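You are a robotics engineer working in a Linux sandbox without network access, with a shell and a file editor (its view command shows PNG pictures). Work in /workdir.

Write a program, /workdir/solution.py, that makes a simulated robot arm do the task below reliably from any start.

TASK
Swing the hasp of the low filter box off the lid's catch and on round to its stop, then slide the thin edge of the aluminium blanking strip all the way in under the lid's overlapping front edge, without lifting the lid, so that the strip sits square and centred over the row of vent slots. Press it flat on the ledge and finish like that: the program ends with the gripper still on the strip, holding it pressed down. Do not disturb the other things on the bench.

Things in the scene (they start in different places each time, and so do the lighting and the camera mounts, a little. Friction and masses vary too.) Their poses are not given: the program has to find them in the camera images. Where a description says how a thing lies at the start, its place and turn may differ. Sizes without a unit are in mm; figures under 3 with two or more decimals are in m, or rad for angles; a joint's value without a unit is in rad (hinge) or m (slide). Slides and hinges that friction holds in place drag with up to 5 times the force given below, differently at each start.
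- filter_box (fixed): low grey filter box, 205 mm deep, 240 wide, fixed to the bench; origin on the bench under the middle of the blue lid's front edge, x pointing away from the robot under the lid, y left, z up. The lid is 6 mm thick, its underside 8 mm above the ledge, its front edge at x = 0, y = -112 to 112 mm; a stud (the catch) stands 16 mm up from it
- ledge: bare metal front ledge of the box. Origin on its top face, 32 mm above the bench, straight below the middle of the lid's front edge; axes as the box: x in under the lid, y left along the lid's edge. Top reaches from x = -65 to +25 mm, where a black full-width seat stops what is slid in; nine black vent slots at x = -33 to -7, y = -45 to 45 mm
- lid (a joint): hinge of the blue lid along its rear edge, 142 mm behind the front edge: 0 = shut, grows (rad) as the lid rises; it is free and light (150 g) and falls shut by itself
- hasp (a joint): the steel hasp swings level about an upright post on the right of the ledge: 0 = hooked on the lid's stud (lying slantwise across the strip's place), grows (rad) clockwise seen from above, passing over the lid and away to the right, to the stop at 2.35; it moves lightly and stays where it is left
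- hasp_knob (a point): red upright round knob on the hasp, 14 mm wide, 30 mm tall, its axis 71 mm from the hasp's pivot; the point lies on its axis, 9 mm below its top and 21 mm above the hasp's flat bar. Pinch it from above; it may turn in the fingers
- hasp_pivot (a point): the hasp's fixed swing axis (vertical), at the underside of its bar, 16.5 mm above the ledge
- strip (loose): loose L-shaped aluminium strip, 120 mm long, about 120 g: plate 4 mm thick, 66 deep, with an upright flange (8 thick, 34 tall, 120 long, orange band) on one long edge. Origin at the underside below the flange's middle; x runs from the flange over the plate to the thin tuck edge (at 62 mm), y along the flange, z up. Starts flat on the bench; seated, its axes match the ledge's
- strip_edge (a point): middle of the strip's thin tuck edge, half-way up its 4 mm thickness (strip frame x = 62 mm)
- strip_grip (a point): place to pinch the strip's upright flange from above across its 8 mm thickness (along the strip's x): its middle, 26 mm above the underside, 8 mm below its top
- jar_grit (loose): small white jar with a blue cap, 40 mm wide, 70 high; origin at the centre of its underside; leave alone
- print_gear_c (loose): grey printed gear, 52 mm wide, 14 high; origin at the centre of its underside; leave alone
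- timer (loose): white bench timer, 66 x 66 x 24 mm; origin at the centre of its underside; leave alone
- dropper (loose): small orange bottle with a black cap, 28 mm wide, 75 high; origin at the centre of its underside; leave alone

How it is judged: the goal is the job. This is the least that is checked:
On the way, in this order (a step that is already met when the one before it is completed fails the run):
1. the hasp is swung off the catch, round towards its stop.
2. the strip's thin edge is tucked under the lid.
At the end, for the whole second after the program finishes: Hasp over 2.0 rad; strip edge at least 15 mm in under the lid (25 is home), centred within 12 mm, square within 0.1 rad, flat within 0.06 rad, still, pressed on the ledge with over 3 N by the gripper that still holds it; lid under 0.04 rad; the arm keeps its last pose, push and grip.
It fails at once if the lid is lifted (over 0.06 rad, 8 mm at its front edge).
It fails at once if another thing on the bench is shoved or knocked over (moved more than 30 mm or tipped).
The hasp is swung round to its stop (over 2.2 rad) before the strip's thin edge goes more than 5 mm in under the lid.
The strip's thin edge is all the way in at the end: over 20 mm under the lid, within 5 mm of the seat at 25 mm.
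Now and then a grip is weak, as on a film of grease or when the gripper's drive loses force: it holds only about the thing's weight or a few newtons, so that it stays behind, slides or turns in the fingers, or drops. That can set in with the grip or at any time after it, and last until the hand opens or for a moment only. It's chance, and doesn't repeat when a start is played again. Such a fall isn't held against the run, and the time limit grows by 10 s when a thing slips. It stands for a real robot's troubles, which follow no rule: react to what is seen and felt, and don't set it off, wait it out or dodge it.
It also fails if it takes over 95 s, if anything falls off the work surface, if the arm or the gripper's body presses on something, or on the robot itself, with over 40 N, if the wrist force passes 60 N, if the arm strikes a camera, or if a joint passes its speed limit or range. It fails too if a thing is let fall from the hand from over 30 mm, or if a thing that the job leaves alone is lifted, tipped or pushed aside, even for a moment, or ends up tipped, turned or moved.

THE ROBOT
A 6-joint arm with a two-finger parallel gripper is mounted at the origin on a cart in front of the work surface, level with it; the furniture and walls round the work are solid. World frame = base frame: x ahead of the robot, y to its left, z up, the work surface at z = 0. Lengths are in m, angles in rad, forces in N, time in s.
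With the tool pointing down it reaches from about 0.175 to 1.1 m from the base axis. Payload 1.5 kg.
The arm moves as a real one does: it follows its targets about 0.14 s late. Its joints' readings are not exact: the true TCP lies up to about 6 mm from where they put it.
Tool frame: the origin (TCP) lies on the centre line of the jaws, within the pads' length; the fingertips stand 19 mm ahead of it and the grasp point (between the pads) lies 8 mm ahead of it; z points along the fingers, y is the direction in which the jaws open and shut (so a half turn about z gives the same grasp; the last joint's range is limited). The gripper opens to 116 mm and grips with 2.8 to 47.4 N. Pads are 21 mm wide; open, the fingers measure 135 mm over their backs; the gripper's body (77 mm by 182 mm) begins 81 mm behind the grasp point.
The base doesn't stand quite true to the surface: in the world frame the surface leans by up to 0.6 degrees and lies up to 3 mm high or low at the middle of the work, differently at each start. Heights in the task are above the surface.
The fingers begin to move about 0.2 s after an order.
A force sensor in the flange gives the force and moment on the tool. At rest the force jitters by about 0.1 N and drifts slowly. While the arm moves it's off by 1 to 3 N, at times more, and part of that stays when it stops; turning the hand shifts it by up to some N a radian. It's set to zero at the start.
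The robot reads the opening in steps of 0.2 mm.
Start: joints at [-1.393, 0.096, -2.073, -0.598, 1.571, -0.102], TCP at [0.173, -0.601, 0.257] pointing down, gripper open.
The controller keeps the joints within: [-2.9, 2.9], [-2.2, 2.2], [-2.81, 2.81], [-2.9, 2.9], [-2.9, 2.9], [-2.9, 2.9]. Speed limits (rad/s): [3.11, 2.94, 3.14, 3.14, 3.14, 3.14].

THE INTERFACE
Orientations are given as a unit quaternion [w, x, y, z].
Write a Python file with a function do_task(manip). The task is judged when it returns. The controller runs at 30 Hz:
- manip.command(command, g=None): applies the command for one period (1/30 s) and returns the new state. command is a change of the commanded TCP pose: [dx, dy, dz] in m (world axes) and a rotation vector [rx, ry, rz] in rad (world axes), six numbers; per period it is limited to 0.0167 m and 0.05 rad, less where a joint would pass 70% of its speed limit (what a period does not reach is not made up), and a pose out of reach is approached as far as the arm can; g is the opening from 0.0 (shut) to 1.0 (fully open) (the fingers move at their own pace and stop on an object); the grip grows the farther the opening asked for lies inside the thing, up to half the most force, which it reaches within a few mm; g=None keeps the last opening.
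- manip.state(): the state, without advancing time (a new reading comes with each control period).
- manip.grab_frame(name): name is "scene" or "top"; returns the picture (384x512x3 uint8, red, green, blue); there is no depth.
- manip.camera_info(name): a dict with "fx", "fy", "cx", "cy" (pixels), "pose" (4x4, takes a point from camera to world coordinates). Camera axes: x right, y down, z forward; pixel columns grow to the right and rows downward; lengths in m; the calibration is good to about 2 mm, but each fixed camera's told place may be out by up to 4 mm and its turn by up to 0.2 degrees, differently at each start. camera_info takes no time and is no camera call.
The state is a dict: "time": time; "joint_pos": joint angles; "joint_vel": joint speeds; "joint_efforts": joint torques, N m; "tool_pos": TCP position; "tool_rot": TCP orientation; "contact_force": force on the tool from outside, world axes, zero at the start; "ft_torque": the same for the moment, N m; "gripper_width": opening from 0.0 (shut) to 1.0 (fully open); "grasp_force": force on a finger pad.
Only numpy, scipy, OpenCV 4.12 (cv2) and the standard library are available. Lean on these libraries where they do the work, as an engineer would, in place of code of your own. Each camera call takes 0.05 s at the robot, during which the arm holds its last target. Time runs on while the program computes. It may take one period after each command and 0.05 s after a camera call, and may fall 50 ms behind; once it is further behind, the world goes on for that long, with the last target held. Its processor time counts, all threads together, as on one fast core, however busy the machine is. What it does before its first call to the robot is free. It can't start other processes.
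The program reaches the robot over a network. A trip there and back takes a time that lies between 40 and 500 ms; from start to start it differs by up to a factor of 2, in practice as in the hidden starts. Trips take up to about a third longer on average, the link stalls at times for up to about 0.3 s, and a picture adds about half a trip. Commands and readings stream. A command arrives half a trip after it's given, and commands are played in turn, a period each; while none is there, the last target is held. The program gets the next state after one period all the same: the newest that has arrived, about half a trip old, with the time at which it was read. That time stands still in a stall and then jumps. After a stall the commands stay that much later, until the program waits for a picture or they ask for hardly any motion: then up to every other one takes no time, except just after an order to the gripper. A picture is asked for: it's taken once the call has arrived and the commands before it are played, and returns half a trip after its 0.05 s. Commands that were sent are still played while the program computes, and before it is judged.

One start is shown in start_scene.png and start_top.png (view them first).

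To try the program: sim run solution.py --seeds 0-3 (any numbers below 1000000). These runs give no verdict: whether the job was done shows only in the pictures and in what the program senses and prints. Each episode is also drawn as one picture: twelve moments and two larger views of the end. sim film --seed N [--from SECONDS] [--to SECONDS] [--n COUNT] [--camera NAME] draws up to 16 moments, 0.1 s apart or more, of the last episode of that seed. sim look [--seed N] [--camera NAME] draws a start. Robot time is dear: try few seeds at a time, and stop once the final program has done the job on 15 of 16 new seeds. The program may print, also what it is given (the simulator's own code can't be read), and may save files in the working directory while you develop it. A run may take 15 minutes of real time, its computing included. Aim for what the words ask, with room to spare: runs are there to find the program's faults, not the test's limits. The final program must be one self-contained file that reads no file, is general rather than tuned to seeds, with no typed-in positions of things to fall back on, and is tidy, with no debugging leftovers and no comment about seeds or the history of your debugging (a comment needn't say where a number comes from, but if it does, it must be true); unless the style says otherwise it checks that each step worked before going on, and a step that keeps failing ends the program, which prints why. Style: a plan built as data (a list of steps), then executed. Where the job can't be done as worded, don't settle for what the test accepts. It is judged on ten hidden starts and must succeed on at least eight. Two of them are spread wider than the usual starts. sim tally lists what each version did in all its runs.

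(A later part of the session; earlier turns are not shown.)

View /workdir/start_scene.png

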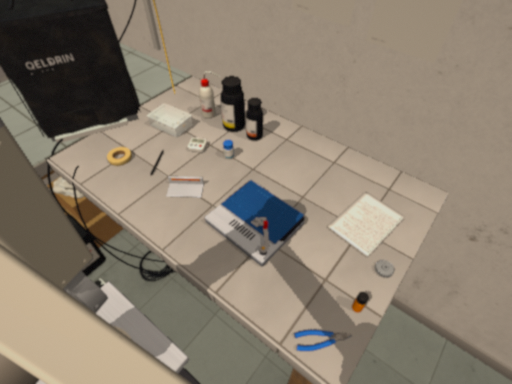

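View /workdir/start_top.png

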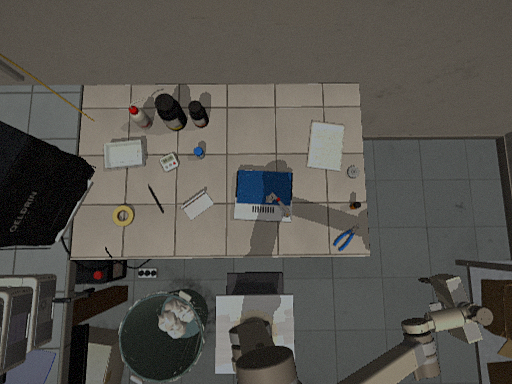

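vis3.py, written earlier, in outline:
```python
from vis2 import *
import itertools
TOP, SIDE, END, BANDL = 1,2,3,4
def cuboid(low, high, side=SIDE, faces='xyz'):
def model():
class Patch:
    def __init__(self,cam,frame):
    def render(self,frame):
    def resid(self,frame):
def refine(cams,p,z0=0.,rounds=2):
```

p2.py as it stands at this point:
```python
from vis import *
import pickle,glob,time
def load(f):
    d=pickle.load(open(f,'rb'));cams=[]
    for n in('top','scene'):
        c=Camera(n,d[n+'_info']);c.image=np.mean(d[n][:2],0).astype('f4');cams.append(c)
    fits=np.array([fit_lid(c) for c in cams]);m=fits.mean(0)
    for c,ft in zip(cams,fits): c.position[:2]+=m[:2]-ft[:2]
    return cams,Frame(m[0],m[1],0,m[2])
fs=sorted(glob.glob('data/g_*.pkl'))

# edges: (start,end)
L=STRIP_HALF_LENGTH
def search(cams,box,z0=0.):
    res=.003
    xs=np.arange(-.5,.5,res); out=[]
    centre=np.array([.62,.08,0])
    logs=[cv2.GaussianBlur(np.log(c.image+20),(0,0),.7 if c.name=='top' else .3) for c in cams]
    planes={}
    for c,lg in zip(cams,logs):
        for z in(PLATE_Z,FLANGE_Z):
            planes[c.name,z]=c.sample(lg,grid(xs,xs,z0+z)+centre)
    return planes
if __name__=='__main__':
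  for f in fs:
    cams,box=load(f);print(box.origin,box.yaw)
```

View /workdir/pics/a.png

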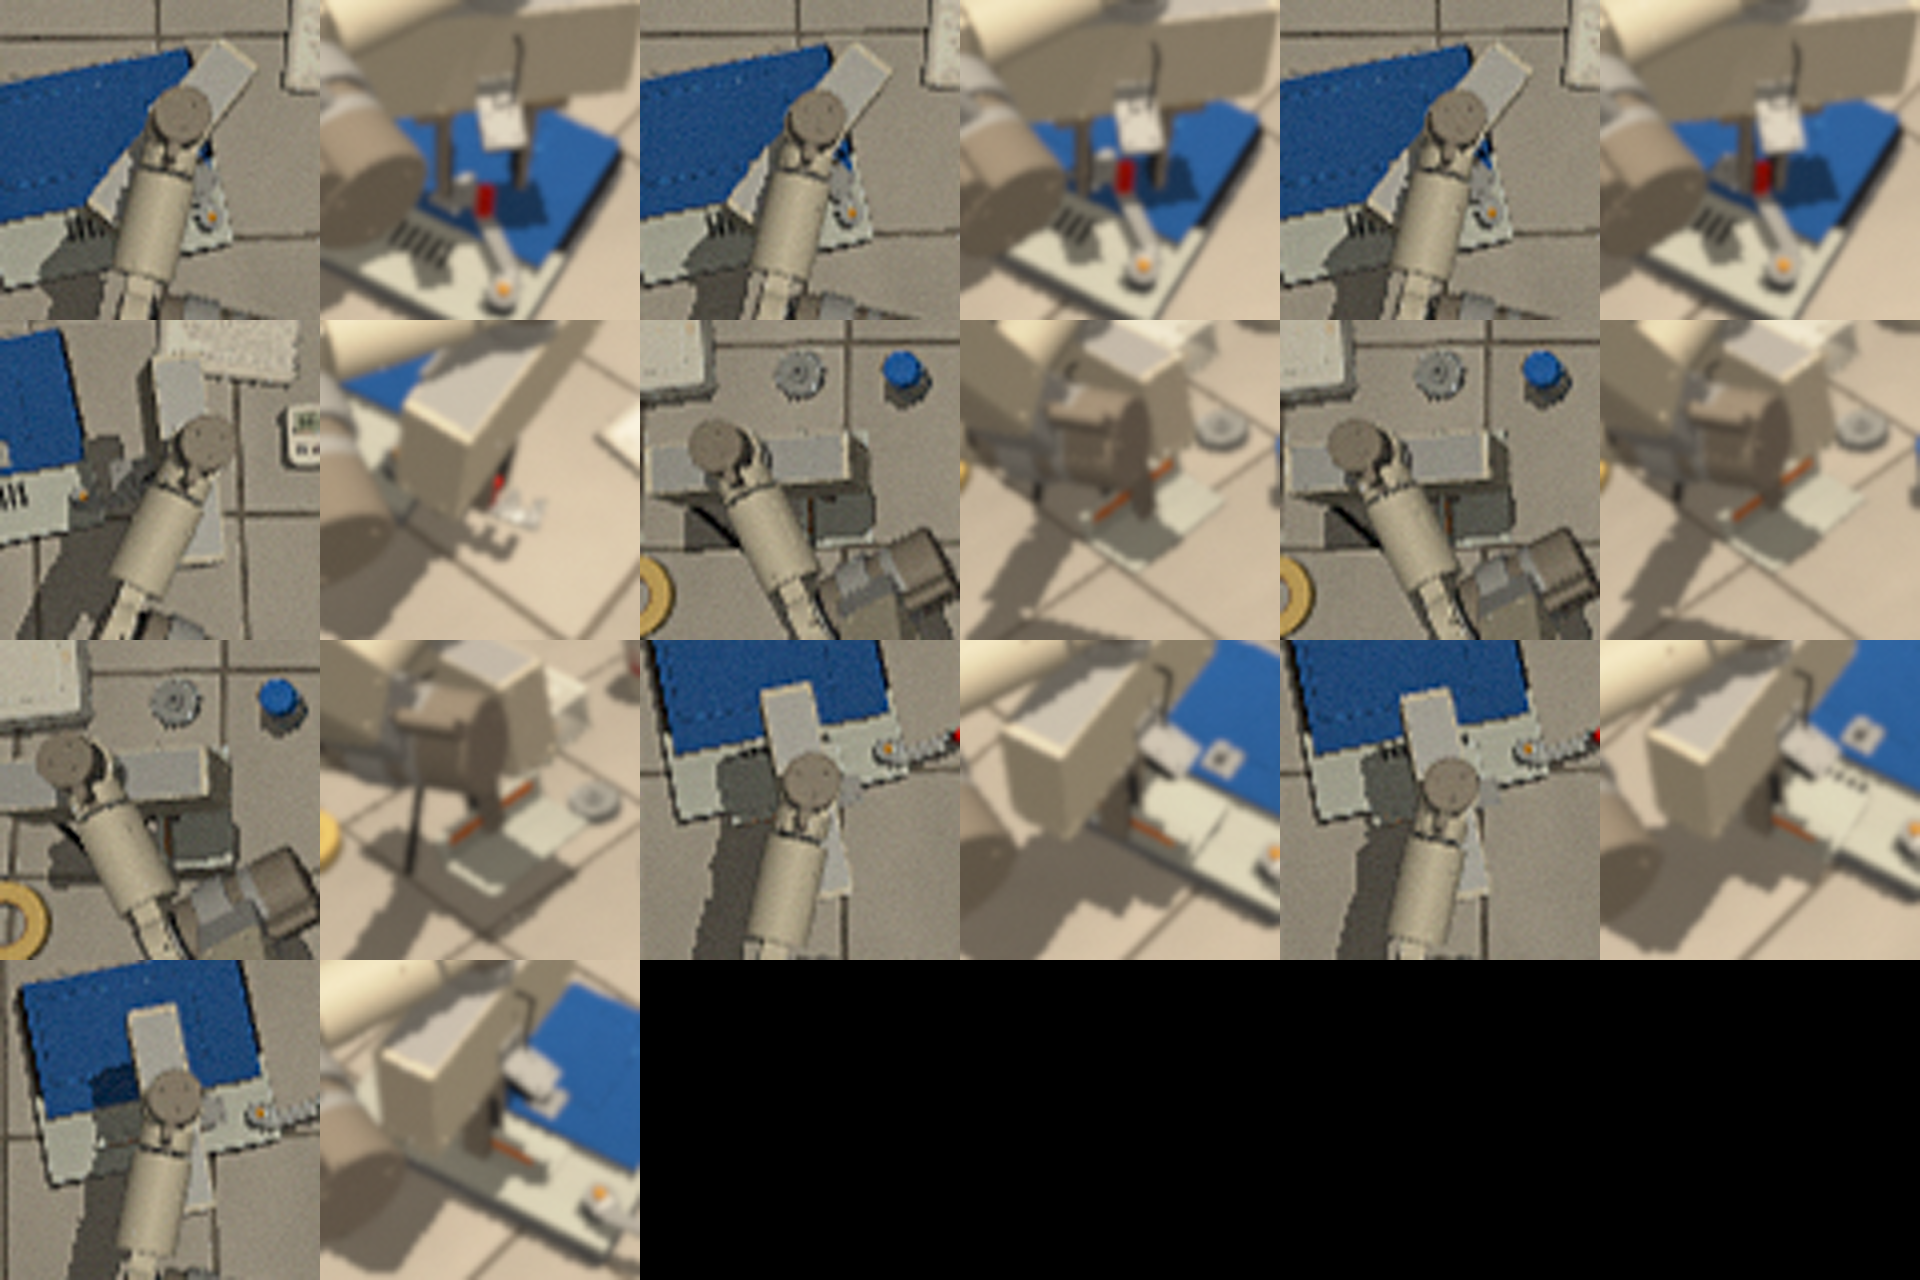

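```bash
cd /workdir; cat > p4.py <<'E'
import vis3
from vis3 import *
from p2 import load,fs
np.set_printoptions(precision=2,suppress=True,linewidth=200)
D=[]
for f in fs:
    cams,box=load(f)
    R=[(s,)+refine(cams,(x,y,t)) for s,x,y,t in candidates(cams,box,count=4)]
    R.sort(key=lambda r:-(r[0]+2*sum(r[2])))
    D.append((cams,R[0][1]))
    print([ (round(float(r[0]+sum(r[2])),2),r[3][1].col[3].round().tolist()) for r in R],R[0][3][1].col[:2].round().tolist())
    # pivot / knob
    im=cams[0].image
for b in([.020,.030,.055],[.022,.030,.055],[.022,.032,.055],[.024,.032,.055],[.022,.030,.052],[.022,.030,.05],[.023,.031,.052],[.023,.031,.05],[.024,.030,.052]):
    vis3.BAND[:]=b;vis3.FACES=model()
    print(b,np.mean([refine(c,p)[1] for c,p in D],0)*100)
for bl in(.8,.95,1.1):
    vis3.BLUR.update(scene=bl,top=bl-.55);print(bl,np.mean([refine(c,p)[1] for c,p in D],0)*100)
# band profile
T=[]
for cams,p in D:
    c=cams[1];S=Frame(p[0],p[1],0,p[2]);sg=np.sign(S.to_local(c.position)[0])
    y,z=np.meshgrid(np.arange(-.07,.07,.001),np.arange(.045,0,-.001))
    o=c.image[...,0]-c.image[...,1];v=c.sample(o,S.to_world(np.stack([y*0+sg*.004,y,z],-1)))
    v-=np.median(v);pr=v[15:23].mean(0);i=np.nonzero(pr>.5*np.median(pr[30:110]))[0];print(i[0]-70,i[-1]-70,45-v[:,30:110].mean(1).argmax(),round(pr[30:110].mean()))
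E
OMP_NUM_THREADS=1 python3 p4.py
```

```text
[(-0.59, [129.0, 61.0, 25.0]), (-1.56, [216.0, 210.0, 183.0]), (-2.02, [137.0, 119.0, 99.0]), (-2.49, [237.0, 218.0, 189.0])] [[212.0, 203.0, 176.0], [131.0, 131.0, 117.0]]
[(0.63, [129.0, 81.0, 59.0]), (-1.45, [60.0, 96.0, 161.0]), (-2.05, [166.0, 140.0, 111.0]), (-2.81, [193.0, 180.0, 163.0])] [[232.0, 221.0, 212.0], [122.0, 119.0, 114.0]]
[(0.1, [95.0, 57.0, 40.0]), (-0.64, [222.0, 225.0, 233.0]), (-1.35, [173.0, 150.0, 129.0]), (-3.29, [206.0, 191.0, 176.0])] [[222.0, 219.0, 219.0], [124.0, 117.0, 113.0]]
[(-0.44, [110.0, 58.0, 35.0]), (-1.81, [91.0, 113.0, 156.0]), (-2.39, [185.0, 175.0, 161.0]), (-2.33, [226.0, 209.0, 185.0])] [[197.0, 191.0, 184.0], [92.0, 92.0, 90.0]]
[(0.34, [81.0, 35.0, 16.0]), (-0.48, [238.0, 247.0, 239.0]), (-2.94, [179.0, 155.0, 129.0]), (-3.97, [150.0, 132.0, 112.0])] [[231.0, 231.0, 219.0], [127.0, 124.0, 114.0]]
[(0.27, [92.0, 47.0, 25.0]), (-1.75, [-67.0, -70.0, -70.0]), (-2.05, [192.0, 177.0, 162.0]), (-2.01, [177.0, 167.0, 155.0])] [[221.0, 213.0, 205.0], [76.0, 76.0, 75.0]]
[(0.08, [109.0, 57.0, 36.0]), (-0.48, [246.0, 242.0, 244.0]), (-2.07, [82.0, 54.0, 34.0]), (-2.47, [170.0, 163.0, 142.0])] [[233.0, 226.0, 224.0], [122.0, 120.0, 120.0]]
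[(0.86, [98.0, 60.0, 42.0]), (-1.77, [105.0, 82.0, 64.0]), (-1.24, [76.0, 109.0, 166.0]), (-2.15, [165.0, 142.0, 124.0])] [[229.0, 223.0, 216.0], [107.0, 104.0, 99.0]]
[(0.66, [93.0, 46.0, 25.0]), (-0.9, [250.0, 209.0, 179.0]), (-1.01, [220.0, 204.0, 189.0]), (-2.21, [213.0, 198.0, 184.0])] [[236.0, 225.0, 218.0], [98.0, 94.0, 91.0]]
[(1.08, [137.0, 82.0, 51.0]), (0.15, [241.0, 250.0, 255.0]), (-2.28, [218.0, 195.0, 167.0]), (-3.37, [257.0, 199.0, 137.0])] [[231.0, 233.0, 230.0], [141.0, 139.0, 126.0]]
[(0.35, [152.0, 90.0, 60.0]), (-0.38, [232.0, 220.0, 209.0]), (-2.2, [21.0, 27.0, 70.0]), (-2.57, [171.0, 156.0, 138.0])] [[221.0, 206.0, 192.0], [163.0, 157.0, 148.0]]
[(1.43, [94.0, 58.0, 42.0]), (-2.61, [191.0, 182.0, 171.0]), (-2.56, [198.0, 193.0, 182.0]), (-3.55, [158.0, 148.0, 137.0])] [[220.0, 218.0, 219.0], [104.0, 104.0, 103.0]]
[(-0.19, [84.0, 39.0, -17.0]), (-0.44, [38.0, 12.0, -9.0]), (-1.1, [185.0, 170.0, 157.0]), (-2.91, [76.0, 57.0, 46.0])] [[214.0, 202.0, 191.0], [137.0, 140.0, 141.0]]
[(1.26, [97.0, 50.0, 28.0]), (-0.89, [159.0, 147.0, 126.0]), (-1.19, [164.0, 144.0, 126.0]), (-1.93, [204.0, 191.0, 177.0])] [[211.0, 210.0, 203.0], [104.0, 105.0, 103.0]]
[0.02, 0.03, 0.055] [119.87 172.08]
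[0.022, 0.03, 0.055] [120.49 172.82]
[0.022, 0.032, 0.055] [120.86 174.05]
[0.024, 0.032, 0.055] [121.64 172.71]
[0.022, 0.03, 0.052] [120.18 173.24]
[0.022, 0.03, 0.05] [120.51 172.87]
[0.023, 0.031, 0.052] [120.72 173.46]
[0.023, 0.031, 0.05] [120.41 173.71]
[0.024, 0.03, 0.052] [120.79 173.17]
0.8 [126.23 174.77]
0.95 [124.07 172.57]
1.1 [113.82 165.99]
-47 48 27 34
-49 49 29 26
-52 48 27 16
-49 48 26 30
-46 49 27 26
-49 48 27 15
-48 49 28 27
-49 46 28 21
-49 47 27 24
-50 47 26 25
-48 49 29 34
-44 48 25 15
-47 51 39 2
-49 46 27 25
```

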